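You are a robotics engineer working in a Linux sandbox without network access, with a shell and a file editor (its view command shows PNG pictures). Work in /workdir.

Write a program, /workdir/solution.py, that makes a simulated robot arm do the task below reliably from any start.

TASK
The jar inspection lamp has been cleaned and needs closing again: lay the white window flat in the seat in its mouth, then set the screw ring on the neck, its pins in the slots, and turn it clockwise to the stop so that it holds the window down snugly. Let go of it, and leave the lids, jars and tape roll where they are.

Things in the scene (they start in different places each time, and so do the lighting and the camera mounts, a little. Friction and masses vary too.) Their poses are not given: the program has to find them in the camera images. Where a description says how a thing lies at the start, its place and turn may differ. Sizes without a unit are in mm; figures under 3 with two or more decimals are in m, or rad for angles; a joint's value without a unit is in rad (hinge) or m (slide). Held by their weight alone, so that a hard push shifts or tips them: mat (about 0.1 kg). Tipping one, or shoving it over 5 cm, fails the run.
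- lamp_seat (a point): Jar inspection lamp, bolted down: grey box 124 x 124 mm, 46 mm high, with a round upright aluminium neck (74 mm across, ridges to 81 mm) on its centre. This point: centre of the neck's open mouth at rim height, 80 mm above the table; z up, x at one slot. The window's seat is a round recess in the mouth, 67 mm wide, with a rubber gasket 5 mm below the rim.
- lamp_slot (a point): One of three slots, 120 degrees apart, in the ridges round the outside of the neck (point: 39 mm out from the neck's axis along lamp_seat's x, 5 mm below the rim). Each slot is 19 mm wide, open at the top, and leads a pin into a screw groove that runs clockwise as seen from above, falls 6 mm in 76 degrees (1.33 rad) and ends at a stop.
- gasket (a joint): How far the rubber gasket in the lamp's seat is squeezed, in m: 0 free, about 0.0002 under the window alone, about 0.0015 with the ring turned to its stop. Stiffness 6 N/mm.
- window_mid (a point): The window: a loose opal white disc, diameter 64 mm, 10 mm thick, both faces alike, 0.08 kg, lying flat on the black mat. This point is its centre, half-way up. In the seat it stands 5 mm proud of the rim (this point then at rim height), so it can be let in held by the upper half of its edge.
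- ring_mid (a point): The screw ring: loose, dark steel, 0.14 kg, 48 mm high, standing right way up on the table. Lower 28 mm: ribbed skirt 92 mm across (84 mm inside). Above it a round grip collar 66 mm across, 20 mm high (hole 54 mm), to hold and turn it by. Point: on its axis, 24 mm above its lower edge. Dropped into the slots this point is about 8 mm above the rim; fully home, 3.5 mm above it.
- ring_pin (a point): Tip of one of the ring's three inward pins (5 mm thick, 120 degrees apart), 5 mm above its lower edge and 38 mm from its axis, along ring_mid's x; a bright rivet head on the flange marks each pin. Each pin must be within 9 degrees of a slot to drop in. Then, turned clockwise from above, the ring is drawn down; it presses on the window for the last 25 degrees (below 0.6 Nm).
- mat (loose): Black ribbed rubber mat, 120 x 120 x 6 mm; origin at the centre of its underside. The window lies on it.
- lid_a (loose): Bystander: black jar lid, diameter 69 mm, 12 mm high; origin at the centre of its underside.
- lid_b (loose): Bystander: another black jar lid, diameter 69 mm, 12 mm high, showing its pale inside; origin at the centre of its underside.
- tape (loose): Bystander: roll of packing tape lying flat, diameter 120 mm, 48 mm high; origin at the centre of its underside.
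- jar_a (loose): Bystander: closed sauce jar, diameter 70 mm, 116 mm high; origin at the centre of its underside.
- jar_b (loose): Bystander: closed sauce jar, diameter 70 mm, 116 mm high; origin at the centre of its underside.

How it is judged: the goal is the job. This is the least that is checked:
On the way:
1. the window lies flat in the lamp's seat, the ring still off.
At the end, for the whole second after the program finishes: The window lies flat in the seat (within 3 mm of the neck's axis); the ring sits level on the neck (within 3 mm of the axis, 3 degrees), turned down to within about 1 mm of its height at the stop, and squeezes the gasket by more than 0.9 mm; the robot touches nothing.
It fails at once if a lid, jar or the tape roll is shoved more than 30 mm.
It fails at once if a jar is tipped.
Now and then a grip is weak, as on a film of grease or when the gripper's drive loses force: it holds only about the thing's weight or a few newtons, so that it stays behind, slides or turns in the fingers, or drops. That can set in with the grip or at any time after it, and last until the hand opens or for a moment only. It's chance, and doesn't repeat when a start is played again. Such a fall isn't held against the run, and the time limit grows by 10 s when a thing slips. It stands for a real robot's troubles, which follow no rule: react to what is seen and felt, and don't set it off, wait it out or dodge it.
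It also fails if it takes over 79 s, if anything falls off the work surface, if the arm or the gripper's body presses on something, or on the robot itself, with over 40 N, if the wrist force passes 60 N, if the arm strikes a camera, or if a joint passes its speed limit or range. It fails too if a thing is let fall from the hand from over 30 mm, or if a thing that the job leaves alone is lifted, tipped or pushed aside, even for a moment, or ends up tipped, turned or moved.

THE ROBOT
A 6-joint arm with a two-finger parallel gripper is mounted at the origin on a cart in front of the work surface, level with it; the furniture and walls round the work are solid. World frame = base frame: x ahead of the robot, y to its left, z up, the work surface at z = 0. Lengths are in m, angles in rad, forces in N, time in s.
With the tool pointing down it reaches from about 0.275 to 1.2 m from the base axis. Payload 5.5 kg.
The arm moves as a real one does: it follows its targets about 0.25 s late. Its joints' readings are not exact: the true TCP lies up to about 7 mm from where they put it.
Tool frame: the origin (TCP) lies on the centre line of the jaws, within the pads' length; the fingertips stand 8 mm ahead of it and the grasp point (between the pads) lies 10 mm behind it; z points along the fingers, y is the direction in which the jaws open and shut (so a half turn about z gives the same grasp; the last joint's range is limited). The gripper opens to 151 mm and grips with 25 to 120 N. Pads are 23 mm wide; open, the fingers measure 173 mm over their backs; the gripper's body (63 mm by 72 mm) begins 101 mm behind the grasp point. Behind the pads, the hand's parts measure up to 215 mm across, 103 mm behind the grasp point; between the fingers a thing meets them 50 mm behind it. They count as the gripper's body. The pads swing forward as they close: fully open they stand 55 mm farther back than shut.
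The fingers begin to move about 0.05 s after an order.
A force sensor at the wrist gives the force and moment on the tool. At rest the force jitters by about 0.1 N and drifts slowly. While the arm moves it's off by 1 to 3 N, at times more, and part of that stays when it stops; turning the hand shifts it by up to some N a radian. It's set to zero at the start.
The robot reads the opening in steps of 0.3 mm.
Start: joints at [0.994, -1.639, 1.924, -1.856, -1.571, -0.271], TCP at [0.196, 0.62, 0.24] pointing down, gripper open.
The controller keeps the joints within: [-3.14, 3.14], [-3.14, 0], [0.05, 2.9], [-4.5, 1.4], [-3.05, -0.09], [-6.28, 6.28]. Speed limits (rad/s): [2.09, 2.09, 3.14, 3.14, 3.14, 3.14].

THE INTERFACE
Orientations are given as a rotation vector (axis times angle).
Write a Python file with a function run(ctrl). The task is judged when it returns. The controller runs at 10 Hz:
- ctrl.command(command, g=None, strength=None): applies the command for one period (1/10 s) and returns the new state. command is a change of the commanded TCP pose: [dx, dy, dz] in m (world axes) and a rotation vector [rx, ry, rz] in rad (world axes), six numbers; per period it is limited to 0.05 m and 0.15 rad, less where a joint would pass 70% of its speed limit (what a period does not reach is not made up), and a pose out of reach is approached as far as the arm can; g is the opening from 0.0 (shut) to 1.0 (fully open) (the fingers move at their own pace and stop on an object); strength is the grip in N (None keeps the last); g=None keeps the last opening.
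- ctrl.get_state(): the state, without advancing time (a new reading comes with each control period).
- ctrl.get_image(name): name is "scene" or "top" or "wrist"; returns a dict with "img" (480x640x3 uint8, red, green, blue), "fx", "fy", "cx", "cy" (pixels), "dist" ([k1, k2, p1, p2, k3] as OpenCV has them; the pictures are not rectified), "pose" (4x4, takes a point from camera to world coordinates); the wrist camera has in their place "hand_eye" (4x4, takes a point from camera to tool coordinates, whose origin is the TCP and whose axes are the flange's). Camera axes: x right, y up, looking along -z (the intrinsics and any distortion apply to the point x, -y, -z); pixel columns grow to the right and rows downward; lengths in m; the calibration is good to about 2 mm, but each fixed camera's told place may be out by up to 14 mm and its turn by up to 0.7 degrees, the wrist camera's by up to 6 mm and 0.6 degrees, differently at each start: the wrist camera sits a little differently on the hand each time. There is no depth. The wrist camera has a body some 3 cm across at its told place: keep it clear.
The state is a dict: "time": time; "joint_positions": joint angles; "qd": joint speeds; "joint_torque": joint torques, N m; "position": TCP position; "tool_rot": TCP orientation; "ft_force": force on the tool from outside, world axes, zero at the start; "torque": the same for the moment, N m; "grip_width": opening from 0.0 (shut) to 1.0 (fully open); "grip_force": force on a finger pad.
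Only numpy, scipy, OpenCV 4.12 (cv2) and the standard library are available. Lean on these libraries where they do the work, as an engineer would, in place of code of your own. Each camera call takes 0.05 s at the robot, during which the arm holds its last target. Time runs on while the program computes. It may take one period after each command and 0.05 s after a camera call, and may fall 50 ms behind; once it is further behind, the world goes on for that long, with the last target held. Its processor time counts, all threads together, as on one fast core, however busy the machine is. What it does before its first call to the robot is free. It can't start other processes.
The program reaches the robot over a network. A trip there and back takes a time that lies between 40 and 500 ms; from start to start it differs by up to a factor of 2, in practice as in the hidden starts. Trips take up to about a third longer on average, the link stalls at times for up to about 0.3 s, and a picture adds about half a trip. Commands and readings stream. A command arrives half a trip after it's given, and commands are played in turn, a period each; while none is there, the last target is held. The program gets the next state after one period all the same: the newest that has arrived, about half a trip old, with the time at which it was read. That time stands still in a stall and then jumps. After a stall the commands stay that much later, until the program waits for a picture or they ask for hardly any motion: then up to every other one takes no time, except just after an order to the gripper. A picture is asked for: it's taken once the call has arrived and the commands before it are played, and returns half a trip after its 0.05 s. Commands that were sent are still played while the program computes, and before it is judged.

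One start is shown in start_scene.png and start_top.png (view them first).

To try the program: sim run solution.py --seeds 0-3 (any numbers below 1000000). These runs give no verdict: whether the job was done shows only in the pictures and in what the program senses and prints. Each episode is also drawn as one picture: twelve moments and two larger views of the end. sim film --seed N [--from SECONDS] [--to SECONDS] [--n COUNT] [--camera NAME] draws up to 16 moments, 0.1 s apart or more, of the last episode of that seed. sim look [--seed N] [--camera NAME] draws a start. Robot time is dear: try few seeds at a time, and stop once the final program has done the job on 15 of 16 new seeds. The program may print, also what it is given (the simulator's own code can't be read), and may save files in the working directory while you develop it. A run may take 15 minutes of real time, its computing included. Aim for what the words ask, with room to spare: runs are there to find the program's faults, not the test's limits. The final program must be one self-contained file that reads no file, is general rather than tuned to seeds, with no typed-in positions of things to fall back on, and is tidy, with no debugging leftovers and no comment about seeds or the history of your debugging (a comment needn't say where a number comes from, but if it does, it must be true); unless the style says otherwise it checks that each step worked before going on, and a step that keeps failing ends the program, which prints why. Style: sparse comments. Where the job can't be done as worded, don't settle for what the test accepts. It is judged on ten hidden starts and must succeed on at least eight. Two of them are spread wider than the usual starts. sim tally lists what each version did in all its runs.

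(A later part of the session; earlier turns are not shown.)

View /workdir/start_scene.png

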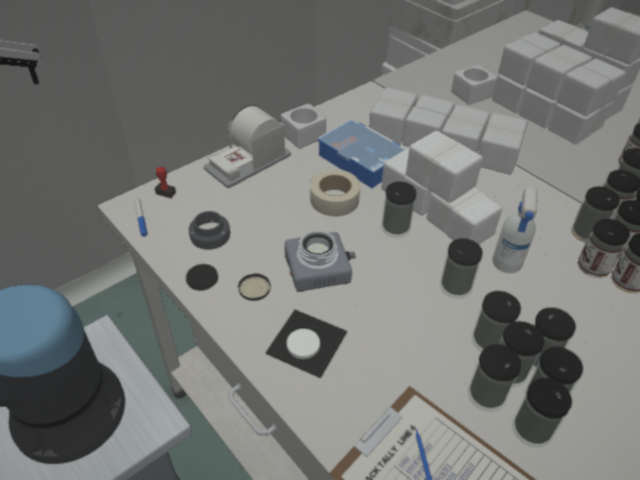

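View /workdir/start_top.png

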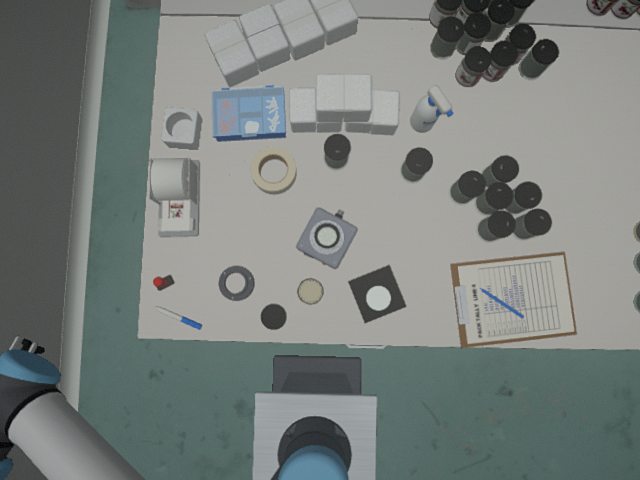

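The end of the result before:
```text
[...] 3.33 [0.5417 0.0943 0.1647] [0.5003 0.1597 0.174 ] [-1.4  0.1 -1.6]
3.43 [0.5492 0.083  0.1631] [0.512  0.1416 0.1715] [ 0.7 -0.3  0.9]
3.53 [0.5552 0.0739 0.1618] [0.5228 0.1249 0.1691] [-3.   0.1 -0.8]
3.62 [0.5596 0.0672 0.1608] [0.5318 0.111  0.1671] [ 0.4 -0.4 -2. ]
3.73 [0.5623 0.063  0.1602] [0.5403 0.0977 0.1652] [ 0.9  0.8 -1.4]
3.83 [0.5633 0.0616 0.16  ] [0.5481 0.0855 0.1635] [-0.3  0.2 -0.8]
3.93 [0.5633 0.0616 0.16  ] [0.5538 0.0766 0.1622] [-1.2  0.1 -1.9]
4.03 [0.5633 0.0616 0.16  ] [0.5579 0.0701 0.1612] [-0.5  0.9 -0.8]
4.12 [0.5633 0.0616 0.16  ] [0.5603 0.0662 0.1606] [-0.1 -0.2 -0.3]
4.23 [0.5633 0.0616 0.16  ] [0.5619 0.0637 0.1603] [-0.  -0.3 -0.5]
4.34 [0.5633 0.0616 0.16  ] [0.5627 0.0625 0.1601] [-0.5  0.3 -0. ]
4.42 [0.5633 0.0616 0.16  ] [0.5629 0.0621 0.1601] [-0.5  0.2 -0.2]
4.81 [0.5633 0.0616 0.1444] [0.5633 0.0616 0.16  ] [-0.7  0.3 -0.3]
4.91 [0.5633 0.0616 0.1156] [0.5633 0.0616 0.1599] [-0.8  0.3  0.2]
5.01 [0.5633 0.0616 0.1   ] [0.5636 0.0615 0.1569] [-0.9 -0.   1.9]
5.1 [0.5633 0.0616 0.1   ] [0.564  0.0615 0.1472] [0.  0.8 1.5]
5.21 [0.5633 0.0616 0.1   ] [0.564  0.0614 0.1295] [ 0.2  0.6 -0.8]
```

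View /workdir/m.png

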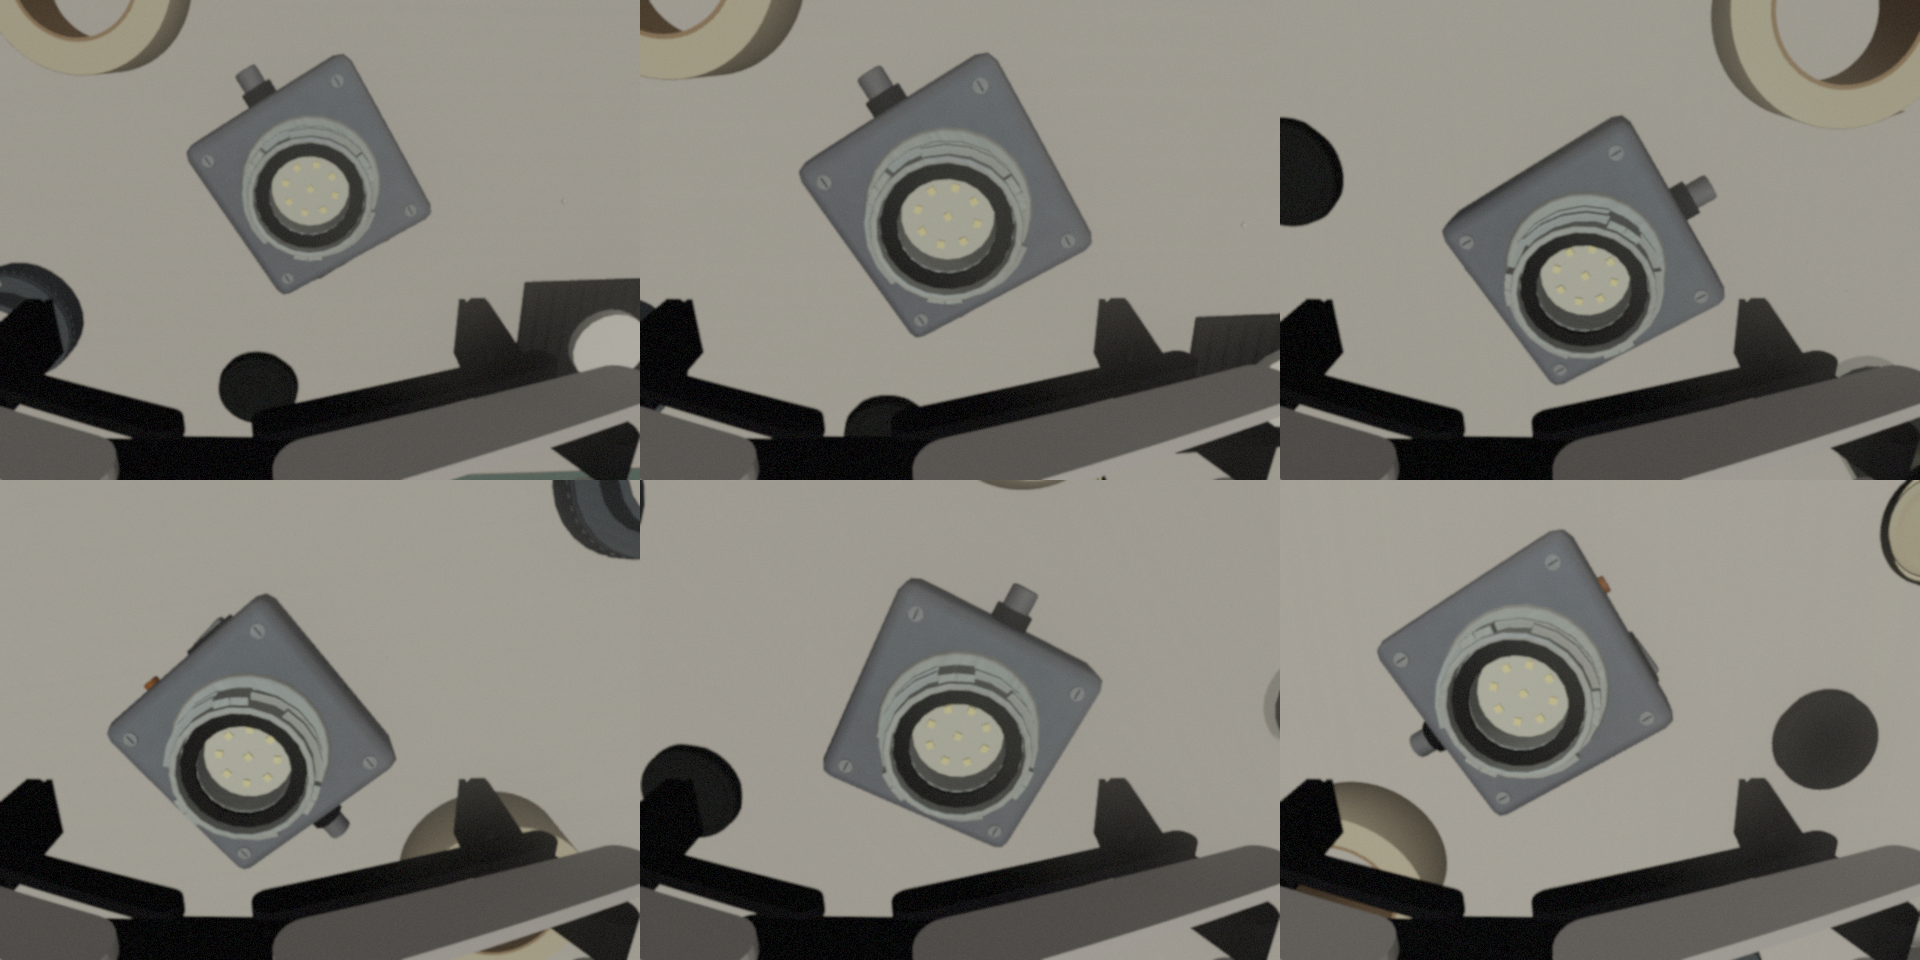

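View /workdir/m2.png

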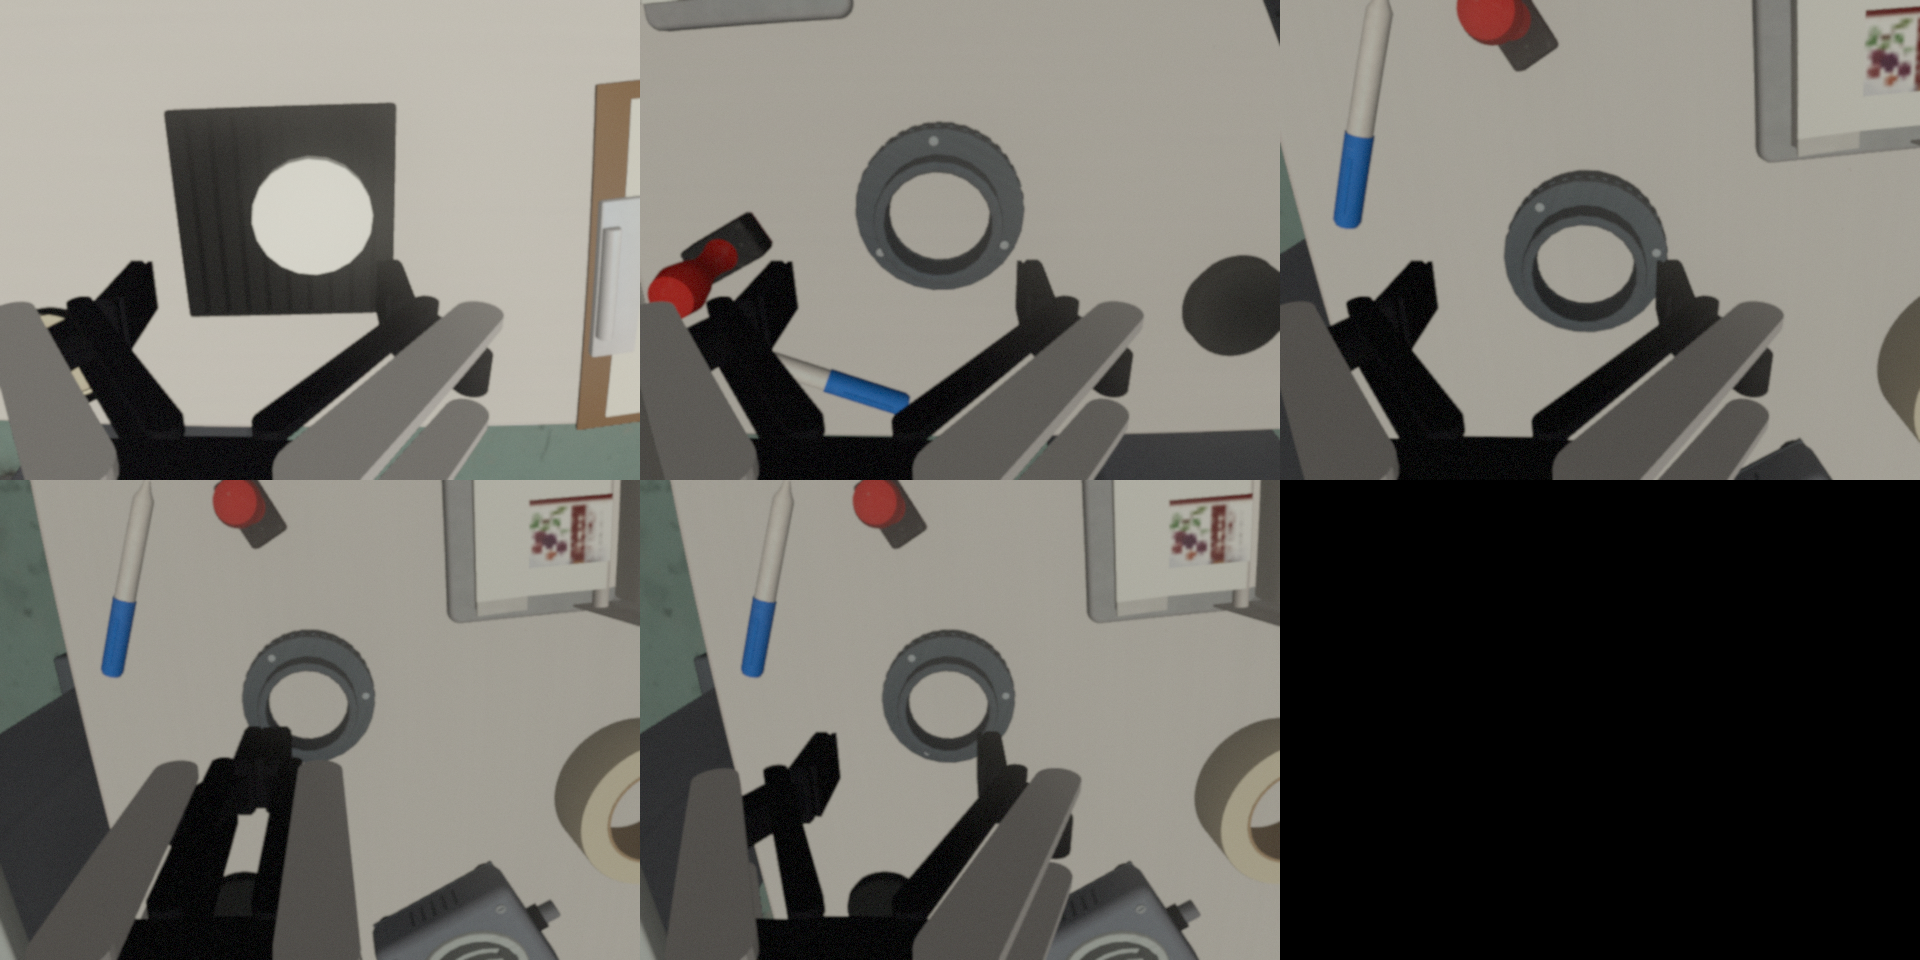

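```bash
cd /workdir; cat > v.py <<'E'
import cv2,numpy as np,pickle
from scipy.spatial.transform import Rotation as Ro
np.set_printoptions(precision=4,suppress=True,linewidth=150)
def pose(im,s):
    if 'pose' in im: return im['pose']
    T=np.eye(4);T[:3,:3]=Ro.from_rotvec(s['tool_rot']).as_matrix();T[:3,3]=s['position'];return T@im['hand_eye']
def proj(im,T,P):
    q=(P-T[:3,3])@T[:3,:3];x=q[...,0]/-q[...,2];y=q[...,1]/q[...,2]
    f=1+im['dist'][0]*(x*x+y*y);return np.stack([im['fx']*x*f+im['cx'],im['fy']*y*f+im['cy']],-1)
def ortho(im,T,c,half,res):
    a=np.arange(-half,half,res);X,Y=np.meshgrid(a,-a)
    uv=proj(im,T,np.stack([c[0]+X,c[1]+Y,c[2]+0*X],-1)).astype('f')
    return cv2.remap(im['img'],uv[...,0],uv[...,1],cv2.INTER_CUBIC)[...,::-1]
E
python3 -c "
from v import *
log,tr=pickle.load(open('d/p1.pk','rb'))
I=[cv2.convertScaleAbs(ortho(l[1],pose(l[1],l[2]),[.5633,.0616,.078],.064,.0002),alpha=1.4) for l in log[2:8]]
cv2.imwrite('m.png',np.vstack([np.hstack(I[0:3]),np.hstack(I[3:6])]))
I=[cv2.convertScaleAbs(ortho(l[1],pose(l[1],l[2]),[.4453,.2955,.028],.064,.0002),alpha=2) for l in log[9:11]]
I+=[ortho(l[1],pose(l[1],l[2]),[.4188,-.1844,.016],.064,.0002) for l in log[8:9]]
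l=log[0]
J=[ortho(l[1],pose(l[1],l[2]),c,.128,.0004) for c in ([.5633,.0616,.078],[.4453,.2955,.028],[.4188,-.1844,.016])]
cv2.imwrite('m2.png',np.vstack([np.hstack(I),np.hstack(J)]))
"
```

View /workdir/m.png

View /workdir/m2.png

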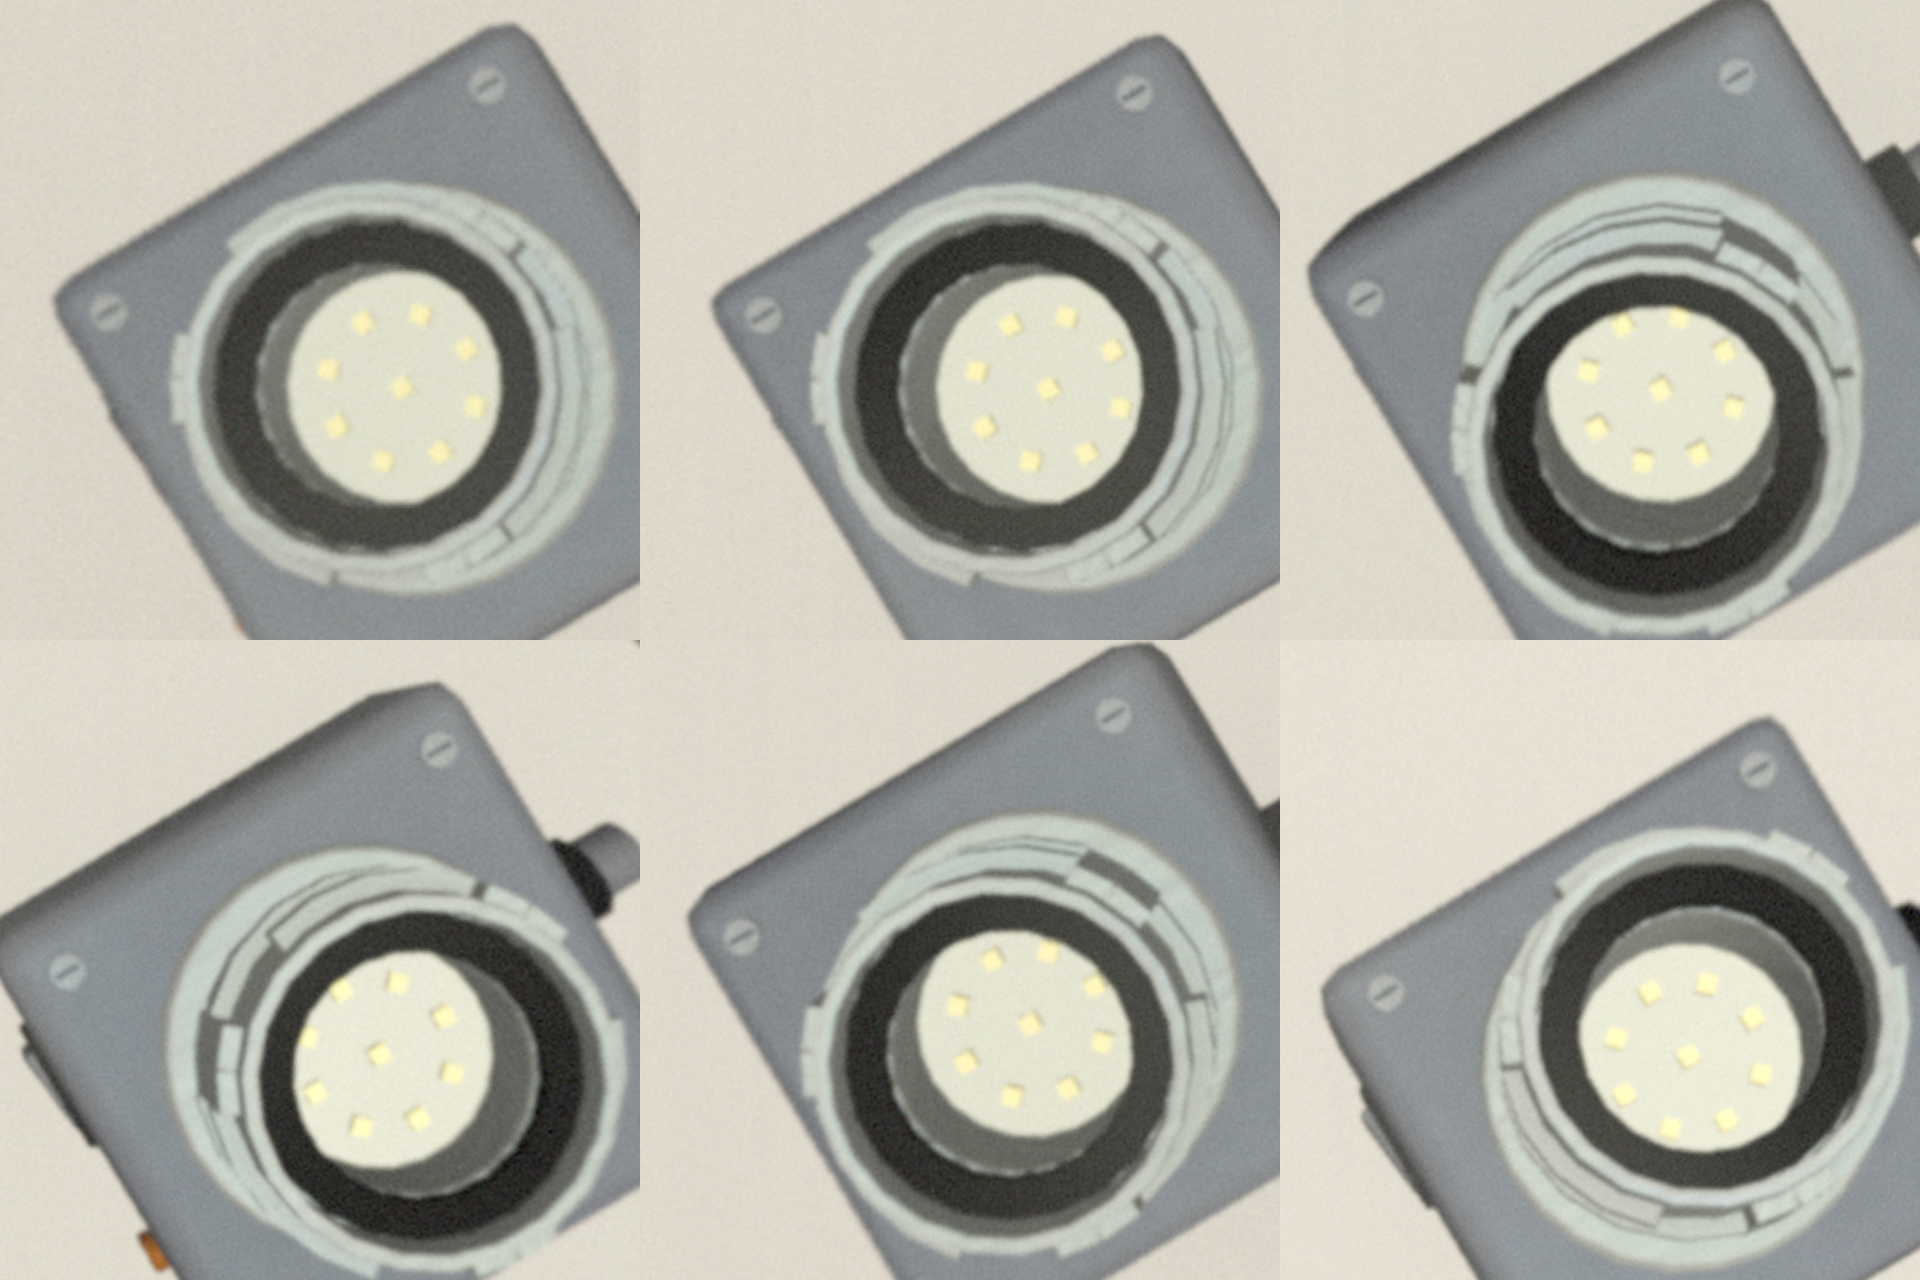

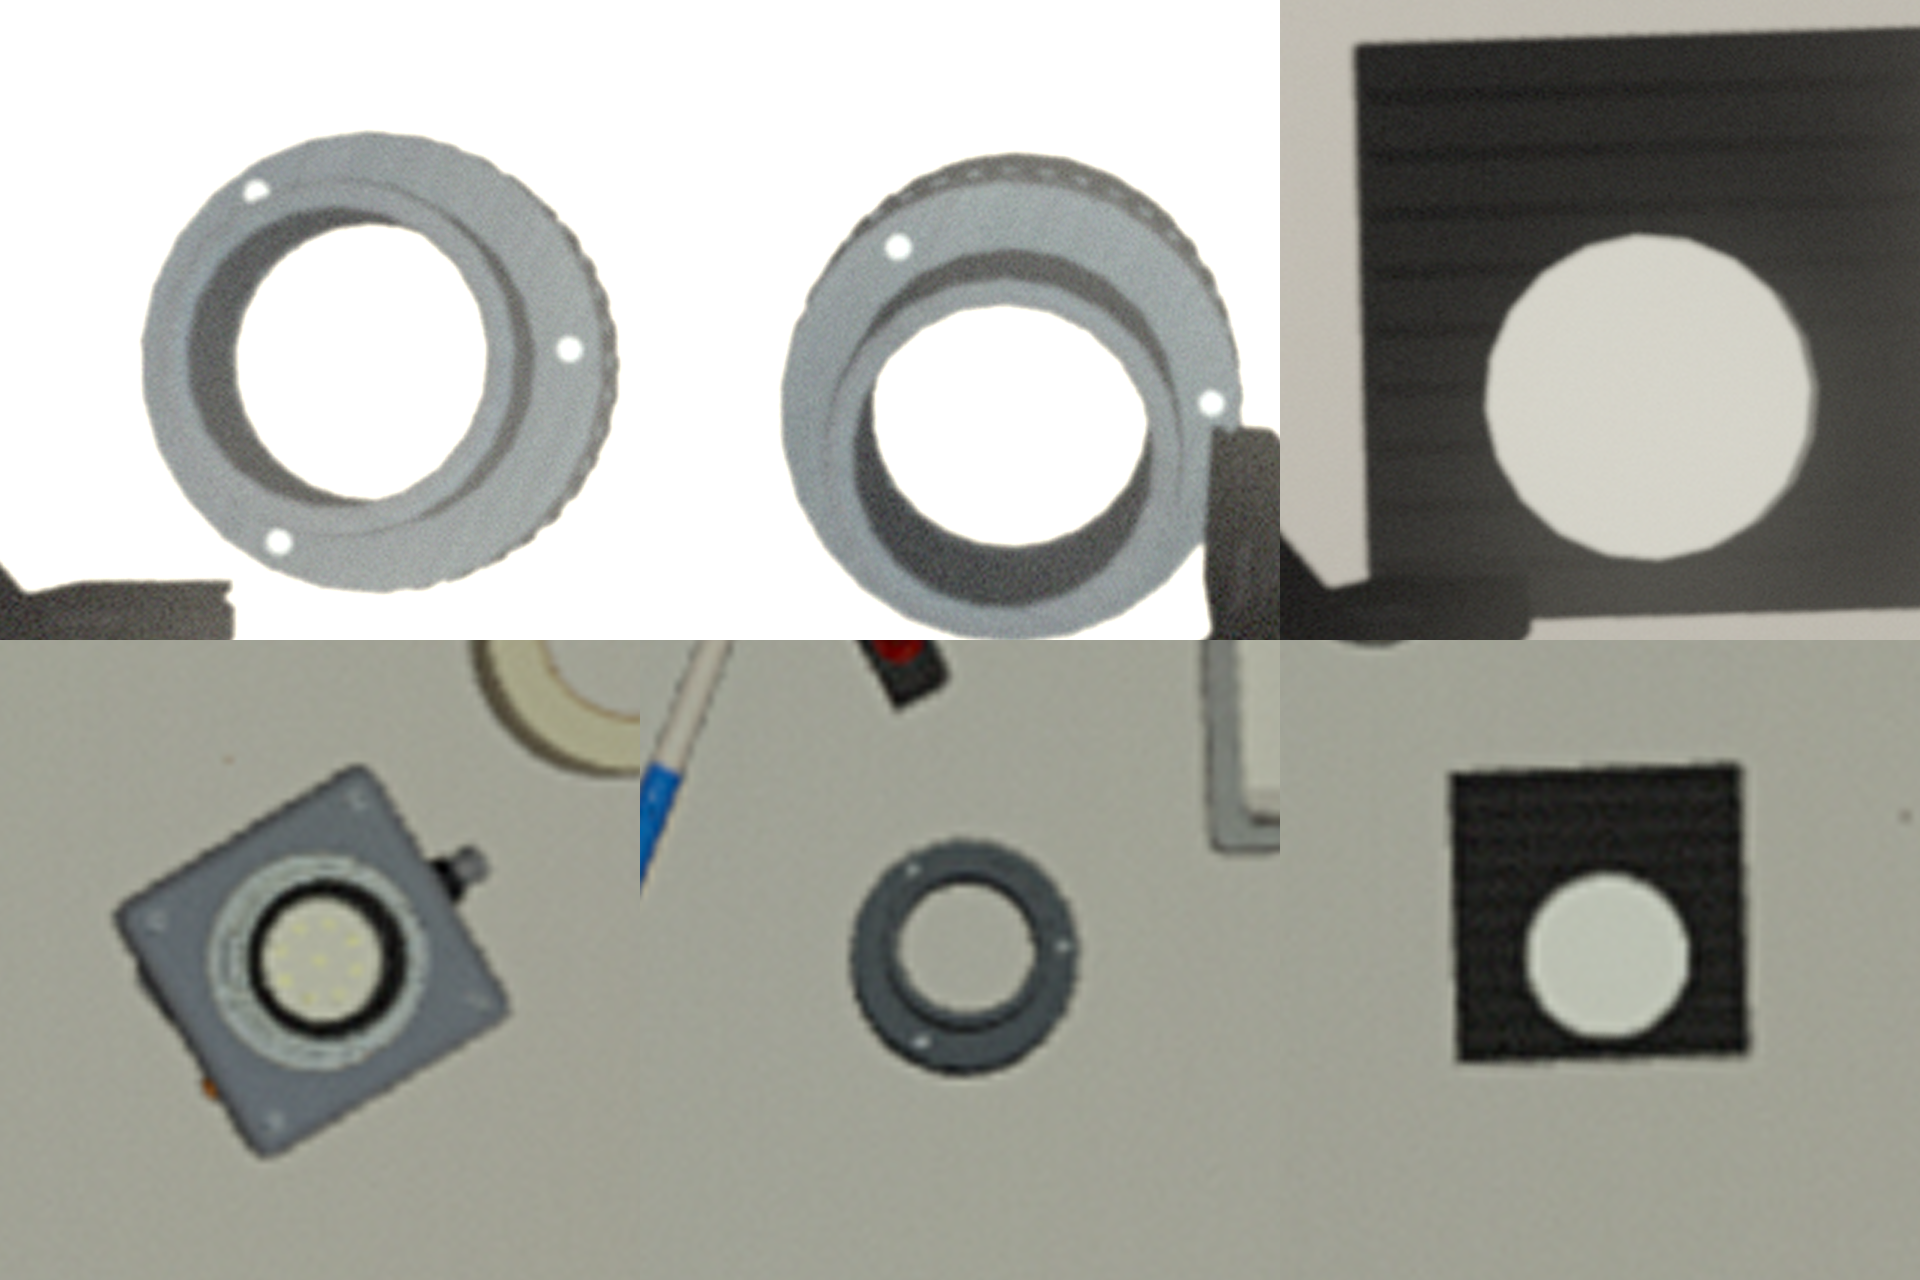

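```bash
cd /workdir; cat > b.py <<'E'
from v import *
from scipy.optimize import least_squares
log,tr=pickle.load(open('d/p1.pk','rb'))
V=log[2:8]
def back(im,T,uv,z):
    K=np.array([[im['fx'],0,im['cx']],[0,im['fy'],im['cy']],[0,0,1]])
    n=cv2.undistortPoints(np.array(uv,float).reshape(-1,1,2),K,im['dist'])[:,0]
    d=np.c_[n[:,0],-n[:,1],-np.ones(len(n))]@T[:3,:3].T
    return T[:3,3]+d*((z-T[2,3])/d[:,2])[:,None]
S0=[[(337,80),(208,161),(287,279),(411,211)],[(340,86),(184,182),(280,320),(428,241)],[(186,243),(280,370),(421,297),(336,153)],[(130,259),(258,151),(370,282),(244,373)],[(276,133),(205,286),(354,351),(437,214)],[(121,179),(272,82),(367,238),(223,318)]]
obs=[];edges=[]
for i,(n,im,s) in enumerate(V):
    T=pose(im,s);g=im['img'].astype('f').mean(2)
    P=back(im,T,S0[i],.046);c=P.mean(0)
    for p in P:
        res=.0002;o=ortho(im,T,p,.009,res).astype('f').mean(2)
        a=(np.arange(61)-30)*res;r=np.hypot(*np.meshgrid(a,a));t=np.clip((.0037-r)/.001+.5,0,1).astype('f')
        m=cv2.matchTemplate(o,t,cv2.TM_CCOEFF_NORMED);y,x=np.unravel_index(m.argmax(),m.shape)
        q=p+[(x+30)*res-.009,-((y+30)*res-.009),0]
        k=int(round((np.arctan2(*(q-c)[1::-1])-np.radians(29+45))/(np.pi/2)))%4
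        obs.append((i,k,proj(im,T,q)));print(i,k,q,m.max())
    c[2]=.08
    for it in range(3):
        a=np.linspace(0,2*np.pi,90,endpoint=False);rr=np.arange(.0305,.0365,.0001)
        Q=c+rr[None,:,None]*np.stack([np.cos(a),np.sin(a),0*a],1)[:,None]
        uv=proj(im,T,Q).astype('f');pr=cv2.remap(g,uv[...,0],uv[...,1],cv2.INTER_CUBIC)
        d=np.gradient(cv2.GaussianBlur(pr,(0,0),sigmaX=2,sigmaY=.1),axis=1);j=d.argmax(1)
        E=Q[np.arange(90),j];f=least_squares(lambda x:np.hypot(*(E[:,:2]-x[:2]).T)-x[2],[*c[:2],.0335],loss='cauchy',f_scale=.0003);c[:2]=f.x[:2]
    print('rim',f.x,np.std(f.fun));edges.append(uv[np.arange(90),j])
def res(x,show=False):
    out=[]
    D=np.eye(4);D[:3,:3]=Ro.from_rotvec(x[:3]).as_matrix()
    Ts=[]
    for n,im,s in V:
        H=im['hand_eye'].copy();H[:3,:3]=D[:3,:3]@H[:3,:3];H[:2,3]+=x[3:5]
        Ts.append(pose({'hand_eye':H},s))
    for i,k,uv in obs:
        a=x[8]+np.pi/4+k*np.pi/2
        p=np.array([x[5]+x[9]*np.cos(a),x[6]+x[9]*np.sin(a),x[7]+x[10]])
        p[2]+=x[12]*(p[0]-x[5])+x[13]*(p[1]-x[6]);p[:2]-=x[12:14]*x[10]
        out+=list(proj(V[i][1],Ts[i],p)-uv)
    if show:print(np.array(out).reshape(6,-1))
    for i,e in enumerate(edges):
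        E=back(V[i][1],Ts[i],e,x[7]);r=(np.hypot(*(E[:,:2]-x[5:7]).T)-x[11])*2000
        out+=list(r*.3)
        if show:print(r.mean(),r.std())
    return np.array(out)
f=least_squares(res,[0,0,0,0,0,.573,.048,.08,.5,.0707,-.034,.0335,0,0],loss='soft_l1',f_scale=.3,x_scale=1e-3)
print(f.x*1000);res(f.x,True);print(np.sqrt(np.diag(np.linalg.inv(f.jac.T@f.jac)))*150)
E
python3 b.py
```

```text
0 3 [0.6407 0.0316 0.046 ] 0.8006987
0 0 [0.5905 0.116  0.046 ] 0.79384786
0 1 [0.5065 0.0656 0.046 ] 0.77573436
0 2 [ 0.5566 -0.0186  0.046 ] 0.7961901
rim [0.5736 0.0486 0.0338] 0.0004216212333914939
1 3 [0.6408 0.0316 0.046 ] 0.74895525
1 0 [0.5906 0.116  0.046 ] 0.7293837
1 1 [0.5061 0.0655 0.046 ] 0.77458936
1 2 [ 0.5564 -0.0189  0.046 ] 0.7546219
rim [0.5736 0.0486 0.0339] 0.0003623642264427367
2 1 [0.507  0.0541 0.046 ] 0.76870835
2 2 [ 0.5575 -0.0306  0.046 ] 0.80294406
2 3 [0.6421 0.0199 0.046 ] 0.7419074
2 0 [0.5914 0.1045 0.046 ] 0.76348096
rim [0.5745 0.0375 0.034 ] 0.00037924627661991986
3 2 [ 0.5684 -0.0304  0.046 ] 0.70469195
3 1 [0.5176 0.0542 0.046 ] 0.79928493
3 0 [0.6021 0.1048 0.046 ] 0.7595184
3 3 [0.6533 0.0202 0.046 ] 0.80945975
rim [0.5847 0.0376 0.0341] 0.0003377352220199771
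4 0 [0.589  0.1085 0.046 ] 0.767247
4 1 [0.5045 0.058  0.046 ] 0.79195344
4 2 [ 0.5547 -0.0267  0.046 ] 0.770125
4 3 [0.6394 0.0237 0.046 ] 0.7517949
rim [0.572  0.0412 0.034 ] 0.00041548962551590893
5 3 [0.6528 0.0326 0.046 ] 0.7575721
5 2 [ 0.5678 -0.0178  0.046 ] 0.7466488
5 1 [0.5173 0.0665 0.046 ] 0.73716414
5 0 [0.6021 0.1173 0.046 ] 0.77312094
rim [0.5846 0.0495 0.0341] 0.0004165072005420159
[  -1.0446    5.5318 -744.0042   -5.5629  -66.2604  586.8049   59.3233   85.9372 1282.197    67.6035  -32.6253   33.0179    5.9087    1.5393]
[[-0.204   0.134   0.3272  0.0626 -0.061   0.095  -0.1938 -0.0554]
 [ 0.0892 -0.1794  0.0543  0.1709 -0.043   0.1305  0.0342 -0.0015]
 [ 0.1112 -0.1603 -0.1638  0.2709  0.035  -0.0072  0.2533 -0.2549]
 [-0.0686 -0.0839  0.4028  0.0008  0.0503  0.0949 -0.1939  0.0632]
 [ 0.0779  0.0616  0.1175  0.0913  0.2575 -0.0089 -0.0532 -0.1929]
 [ 0.375   0.1224 -0.1159 -0.1091 -0.1385 -0.0137  0.1253  0.0275]]
-0.12310511076889943 0.8201033840924099
-0.2453832320375763 0.6870030659002453
-0.0547631810634499 0.7246195597315069
0.0014117749734729875 0.6311807433236288
-0.11784556508973773 0.7940991337896357
-0.05637756544331799 0.8021599634690695
[  2.389    0.741  911.4411  40.9915  78.1302   2.034   21.4669   0.7165 911.4362   0.2077   0.1483   0.1013   1.6086   5.4206]
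```

```bash
cd /workdir; cat > core.py <<'E'
import cv2
import numpy as np
from scipy.optimize import least_squares
from scipy.spatial.transform import Rotation

cv2.setNumThreads(1)
MM = 1e-3
UP = np.array([0.0, 0.0, 1.0])


def unit(angle):
    angle = np.asarray(angle, float)
    return np.stack([np.cos(angle), np.sin(angle), 0 * angle], -1)


def wrap(angle, period=2 * np.pi):
    return (angle + period / 2) % period - period / 2


def tool_pose(state):
    pose = np.eye(4)
    pose[:3, :3] = Rotation.from_rotvec(state["tool_rot"]).as_matrix()
    pose[:3, 3] = state["position"]
    return pose


class View:
    """A picture together with the pose it was taken from."""

    def __init__(self, shot, tool=None, hand_eye=None):
        self.rgb = shot["img"]
        self.grey = cv2.cvtColor(self.rgb, cv2.COLOR_RGB2GRAY).astype(np.float32)
        self.k = np.array([[shot["fx"], 0, shot["cx"]], [0, shot["fy"], shot["cy"]], [0, 0, 1]])
        self.dist = np.asarray(shot["dist"], float)
        self.tool = tool
        if tool is None:
            self.pose = np.asarray(shot["pose"])
        else:
            self.pose = tool @ (shot["hand_eye"] if hand_eye is None else hand_eye)

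    def project(self, points):
        q = (points - self.pose[:3, 3]) @ self.pose[:3, :3]
        x, y = -q[..., 0] / q[..., 2], q[..., 1] / q[..., 2]
        k1, k2, p1, p2, k3 = self.dist
        r2 = np.minimum(x * x + y * y, 1.5)
        f = 1 + r2 * (k1 + r2 * (k2 + r2 * k3))
        u = x * f + 2 * p1 * x * y + p2 * (r2 + 2 * x * x)
        v = y * f + 2 * p2 * x * y + p1 * (r2 + 2 * y * y)
        return np.stack([u * self.k[0, 0] + self.k[0, 2], v * self.k[1, 1] + self.k[1, 2]], -1)

    def sample(self, points, image=None):
        uv = self.project(points).astype(np.float32)
        return cv2.remap(self.grey if image is None else image, uv, None, cv2.INTER_LINEAR,
                         borderMode=cv2.BORDER_REPLICATE)

    def plan(self, centre, half, step, image=None):
        """The picture laid on the level plane through centre, and each cell's world point."""
        a = np.arange(-round(half / step), round(half / step) + 1) * step
        x, y = np.meshgrid(a, a)
        grid = np.stack([x, y, 0 * x], -1) + centre
        return self.sample(grid, image), grid

    def slide(self, points, z):
        """Moves points along their lines of sight to height z."""
        eye = self.pose[:3, 3]
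        ray = points - eye
        return eye + ray * ((z - eye[2]) / ray[..., 2])[..., None]


def match_round(view, centre, half, step, bands):
    """Best match near centre of a pattern of (outer radius in mm, brightness) bands."""
    reach = bands[-1][0] * MM
    n = round(reach / step)
    a = np.arange(-n, n + 1) * step
    radius = np.hypot(*np.meshgrid(a, a))
    pattern = np.zeros(radius.shape, np.float32)
    for outer, level in bands[::-1]:
        pattern[radius <= outer * MM] = level
    pattern = cv2.GaussianBlur(pattern, (0, 0), 0.8)
    mask = (radius <= reach - step).astype(np.float32)
    pattern = (pattern - pattern[mask > 0].mean()) * mask
    plan, grid = view.plan(centre, half + n * step, step)
    plan = plan - plan.mean()
    total, square, product = (cv2.matchTemplate(i, t, cv2.TM_CCORR)
                              for i, t in ((plan, mask), (plan * plan, mask), (plan, pattern)))
    spread = np.maximum(square - total * total / mask.sum(), 0) + 9 * mask.sum()
    score = product / np.sqrt(spread * (pattern ** 2).sum())
    i, j = np.unravel_index(score.argmax(), score.shape)
    return grid[i + n, j + n], float(score[i, j])


LAMP_LOOK = ((23, 1.05), (33, 0.2), (44, 0.9), (58, 0.65))
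RING_LOOK = ((25, 1.0), (46, 0.35), (56, 1.0))
WINDOW_LOOK = ((32, 1.15), (42, 0.15))


def down(yaw):
    return Rotation.from_euler("z", yaw) * Rotation.from_rotvec([np.pi, 0, 0])
E
cat > t_top.py <<'E'
from core import *
import pickle,subprocess,os,time,shutil
log,tr=pickle.load(open('d/p1.pk','rb'));top=log[0][1]
out=[]
for s in range(10,34):
    f=f'd/top{s}.png'
    if not os.path.exists(f): shutil.move(subprocess.check_output(f'sim look --seed {s} --camera top',shell=True,text=True).split()[-1],f)
    im=cv2.imread(f);v=View({**top,'img':im[...,::-1].copy()});t=time.time();o=[]
    for z,b,c in((.075,LAMP_LOOK,(0,0,255)),(.035,RING_LOOK,(0,255,0)),(.016,WINDOW_LOOK,(255,0,0))):
        p,sc=match_round(v,np.array([.55,0,z]),.42,.003,b);o+=[p[:2].round(2),round(sc,2)]
        cv2.circle(im,tuple(v.project(p).round().astype(int)),3,c,-1)
    print(s,o,round(time.time()-t,3));out.append(im[110:360,130:510])
cv2.imwrite('m.png',np.vstack([np.hstack(out[i:i+4]) for i in range(0,24,4)]))
E
python3 t_top.py
```

View /workdir/m.png

```text
10 [array([0.59, 0.  ]), 0.87, array([0.42, 0.26]), 0.93, array([ 0.44, -0.17]), 0.97] 0.117
11 [array([0.49, 0.  ]), 0.93, array([ 0.43, -0.16]), 0.94, array([0.35, 0.21]), 0.98] 0.079
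12 [array([0.53, 0.06]), 0.89, array([0.47, 0.27]), 0.91, array([ 0.55, -0.1 ]), 0.98] 0.067
13 [array([0.6 , 0.04]), 0.92, array([0.48, 0.26]), 0.92, array([ 0.43, -0.17]), 0.98] 0.054
14 [array([ 0.56, -0.01]), 0.92, array([ 0.4 , -0.24]), 0.92, array([0.51, 0.16]), 0.97] 0.054
15 [array([0.57, 0.03]), 0.9, array([ 0.41, -0.14]), 0.95, array([0.44, 0.29]), 0.98] 0.063
16 [array([ 0.56, -0.01]), 0.92, array([0.57, 0.17]), 0.93, array([ 0.44, -0.16]), 0.98] 0.057
17 [array([ 0.59, -0.03]), 0.9, array([ 0.46, -0.25]), 0.92, array([0.48, 0.23]), 0.97] 0.046
18 [array([0.54, 0.02]), 0.9, array([ 0.55, -0.2 ]), 0.92, array([0.43, 0.15]), 0.97] 0.055
19 [array([0.54, 0.05]), 0.87, array([ 0.53, -0.18]), 0.93, array([0.43, 0.25]), 0.98] 0.053
20 [array([0.53, 0.02]), 0.89, array([ 0.52, -0.19]), 0.91, array([0.48, 0.21]), 0.99] 0.063
21 [array([0.55, 0.03]), 0.89, array([ 0.37, -0.16]), 0.93, array([0.51, 0.2 ]), 0.98] 0.07
22 [array([ 0.52, -0.02]), 0.89, array([ 0.4 , -0.18]), 0.92, array([0.36, 0.17]), 0.97] 0.093
23 [array([0.57, 0.04]), 0.85, array([0.55, 0.23]), 0.94, array([ 0.48, -0.12]), 0.98] 0.071
24 [array([ 0.54, -0.01]), 0.86, array([0.43, 0.13]), 0.95, array([ 0.56, -0.2 ]), 0.97] 0.073
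25 [array([ 0.52, -0.03]), 0.88, array([0.5 , 0.15]), 0.96, array([ 0.38, -0.14]), 0.98] 0.081
26 [array([ 0.54, -0.01]), 0.89, array([ 0.51, -0.19]), 0.93, array([0.54, 0.18]), 0.98] 0.062
27 [array([0.57, 0.  ]), 0.91, array([0.42, 0.29]), 0.92, array([ 0.48, -0.21]), 0.97] 0.048
28 [array([0.58, 0.07]), 0.9, array([0.45, 0.33]), 0.89, array([ 0.53, -0.1 ]), 0.98] 0.043
29 [array([0.49, 0.01]), 0.9, array([0.41, 0.2 ]), 0.94, array([ 0.47, -0.23]), 0.97] 0.036
30 [array([ 0.54, -0.01]), 0.9, array([ 0.54, -0.25]), 0.89, array([0.45, 0.15]), 0.99] 0.046
31 [array([ 0.58, -0.03]), 0.9, array([0.46, 0.27]), 0.92, array([ 0.45, -0.21]), 0.96] 0.037
32 [array([0.51, 0.02]), 0.89, array([ 0.58, -0.25]), 0.88, array([0.5, 0.2]), 0.99] 0.038
33 [array([0.52, 0.  ]), 0.89, array([0.49, 0.2 ]), 0.91, array([ 0.5 , -0.23]), 0.97] 0.052
```

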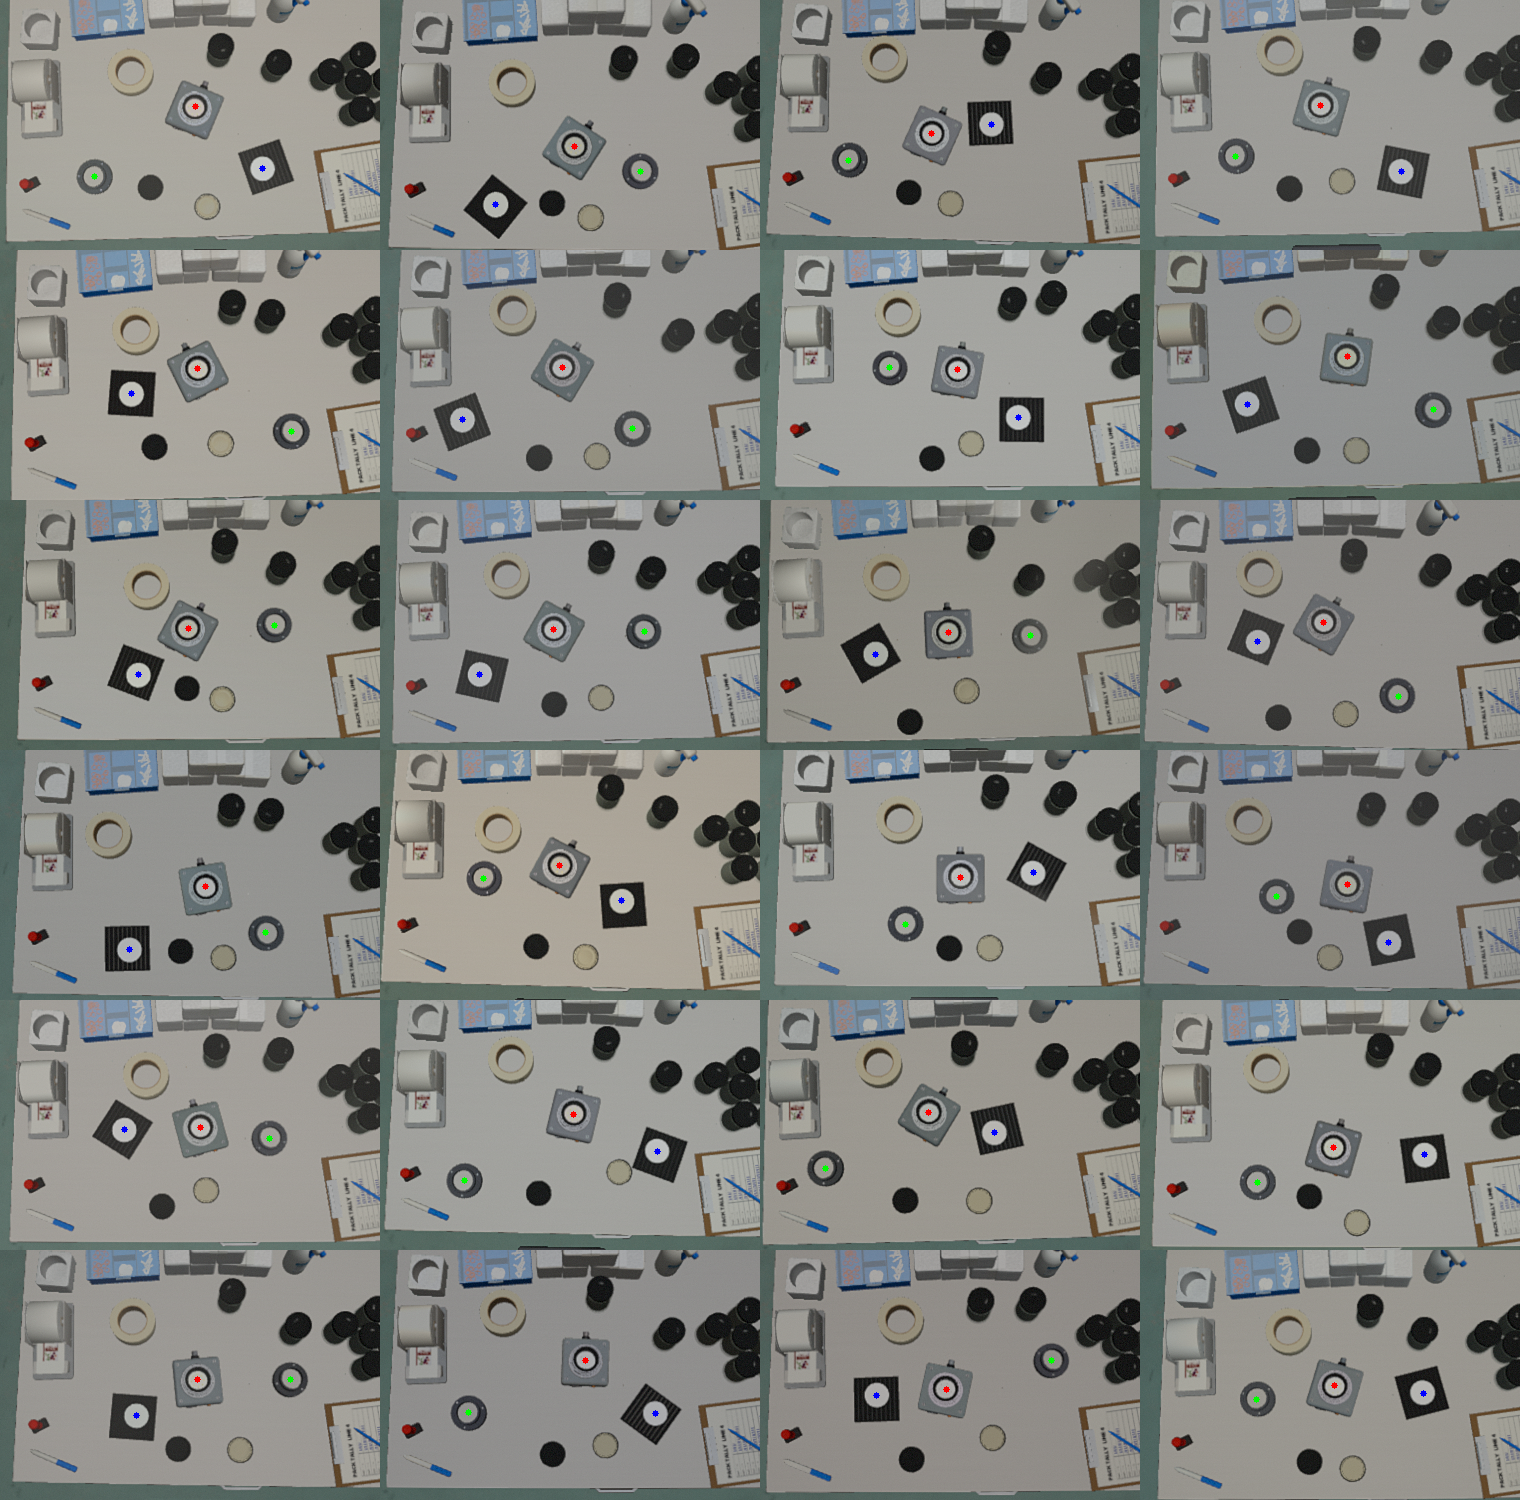

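```bash
cd /workdir; cat > arm0.py <<'E'

import pickle
class Arm:
    def __init__(self, ctrl):
        self.ctrl=ctrl; self.state=ctrl.get_state(); T=tool_pose(self.state)
        self.p=T[:3,3].copy(); self.yaw=np.arctan2(T[1,0],T[0,0]); self.tr=[]; self.log=[]
    def step(self,dp=(0,0,0),dyaw=0,g=None,f=None):
        self.state=self.ctrl.command([*dp,0,0,dyaw],g,f); self.p=self.p+dp; self.yaw+=dyaw
        self.tr.append((self.p.copy(),self.yaw,self.state))
    def move(self,p,yaw,g=None,settle=True):
        dp=np.array(p)-self.p;dy=yaw-self.yaw
        n=int(max(4,np.ceil(max(np.linalg.norm(dp)/.035,abs(dy)/.14)*1.5)))
        t=np.linspace(0,1,n+1)
        for k in np.diff(3*t*t-2*t**3): self.step(dp*k,dy*k,g)
        for i in range(15*settle):
            self.step();T=tool_pose(self.state)
            if np.linalg.norm(T[:3,3]-self.p)<2e-4 and abs(wrap(np.arctan2(T[1,0],T[0,0])-self.yaw))<.002:break
    def snap(self,n):
        im=self.ctrl.get_image('wrist');self.log.append((n,im,self.ctrl.get_state()))
    def touch(self,zmin,v,F):
        for i in range(3):self.step()
        f0=self.state['ft_force'].copy()
        while self.p[2]>zmin and self.state['ft_force'][2]-f0[2]<F:
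            self.step((0,0,-v));s=self.state;
            if s['ft_force'][2]-f0[2]>1: print(round(s['time'],2),self.p*1e3,s['position']*1e3,s['ft_force']-f0,s['grip_width']*151)
        for i in range(7):
            self.step();s=self.state;print(' h',round(s['time'],2),self.p*1e3,s['position']*1e3,s['ft_force']-f0,s['grip_width']*151)
E
cat core.py arm0.py - > probe.py <<'E'
def run(ctrl):
    np.set_printoptions(precision=2,suppress=True)
    a=Arm(ctrl);top=View(ctrl.get_image('top'))
    L=np.array([.5785,.0435,0]);W=np.array([.4288,-.2,0]);G=np.array([.459,.282,0])
    for d,z,y in[((0,0),.10,0),((.06,.08),.10,0),((-.04,-.09),.10,0),((0,0),.22,0),((0,0),.10,1.57),((0,0),.10,3.14),((0,0),.10,1.),((0,0),.1,0)]:
        a.move(L+[*d,z],y);a.snap('lamp')
    a.move(L+[0,0,.1],0,g=67/151);a.snap('f');a.touch(.065,.0005,5)
    a.move(L+[0,0,.12],0,settle=False)
    a.move(W+[0,0,.12],0,settle=False)
    for d,z,y in[((0,0),.04,0),((0,0),.04,1.57),((0,0),.04,-1.57),((0.04,0),.1,0)]:
        a.move(W+[*d,z],y,g=.75);a.snap('win')
    a.move(W+[0,0,.03],0,g=0);a.move(W+[0,0,.03],0);a.move(W+[0,0,.03],0);a.touch(.01,.0005,5)
    a.move(W+[0,0,.03],0,g=40/151);a.move(W+[0,0,.018+.012],0);a.touch(.005,.001,4)
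    a.move(W+[0,0,.14],0,g=.75,settle=False);a.move(G+[0,0,.14],0,settle=False)
    for d,z,y in[((0,0),.06,0),((0,0),.06,1.57),((0,0),.06,-1.57),((0.04,0),.12,0)]:
        a.move(G+[*d,z],y);a.snap('ring')
    pickle.dump((a.log,a.tr),open('d/p2.pk','wb'))
E
python3 - <<'E'
from v import *
from core import *
log,tr=pickle.load(open('d/p1.pk','rb'))
for l,b,c in((log[8],WINDOW_LOOK,[.42,-.19,.016]),(log[9],RING_LOOK,[.45,.29,.035]),(log[3],LAMP_LOOK,[.57,.05,.075])):
    print(match_round(View(l[1],tool_pose(l[2])),np.array(c),.03,.001,b))
E
```

```text
(array([ 0.429, -0.2  ,  0.016]), 0.979664146900177)
(array([0.458, 0.287, 0.035]), 0.9138162732124329)
(array([0.575, 0.048, 0.075]), 0.7537317276000977)
```

```bash
cd /workdir; sed -i 's/W=np.array(\[.4288,-.2,0\]);G=np.array(\[.459,.282,0\])/W=np.array([.434,-.205,0]);G=np.array([.463,.282,0])/' probe.py; sim run probe.py --seeds 1
```

```text
seed 1: stopped at 25.94 s: the force at the wrist passed 60 N (25.94 s)
  peaks (forces smoothed over 0.04 s; joint_speed as a share of its limit): {'wrist_N': 60.15, 'joint_speed': 0.43}
  printed:
    25.46 [578.5  43.5  83. ] [578.57  43.47  85.13] [-5.41  1.47 10.62] 67.04880636604776
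     h 25.56 [578.5  43.5  83. ] [578.62  43.44  85.02] [-12.84   2.54  23.37] 67.04880636604776
     h 25.66 [578.5  43.5  83. ] [578.68  43.42  84.89] [-20.21   3.4   35.98] 67.04880636604776
     h 25.76 [578.5  43.5  83. ] [578.75  43.4   84.84] [-25.91   4.08  45.83] 67.04880636604776
     h 25.86 [578.5  43.5  83. ] [578.75  43.4   84.79] [-29.02   4.5   50.77] 67.04880636604776
seed 1 drawn, picture: /workdir/pics/film_3_1.png
1 run
```

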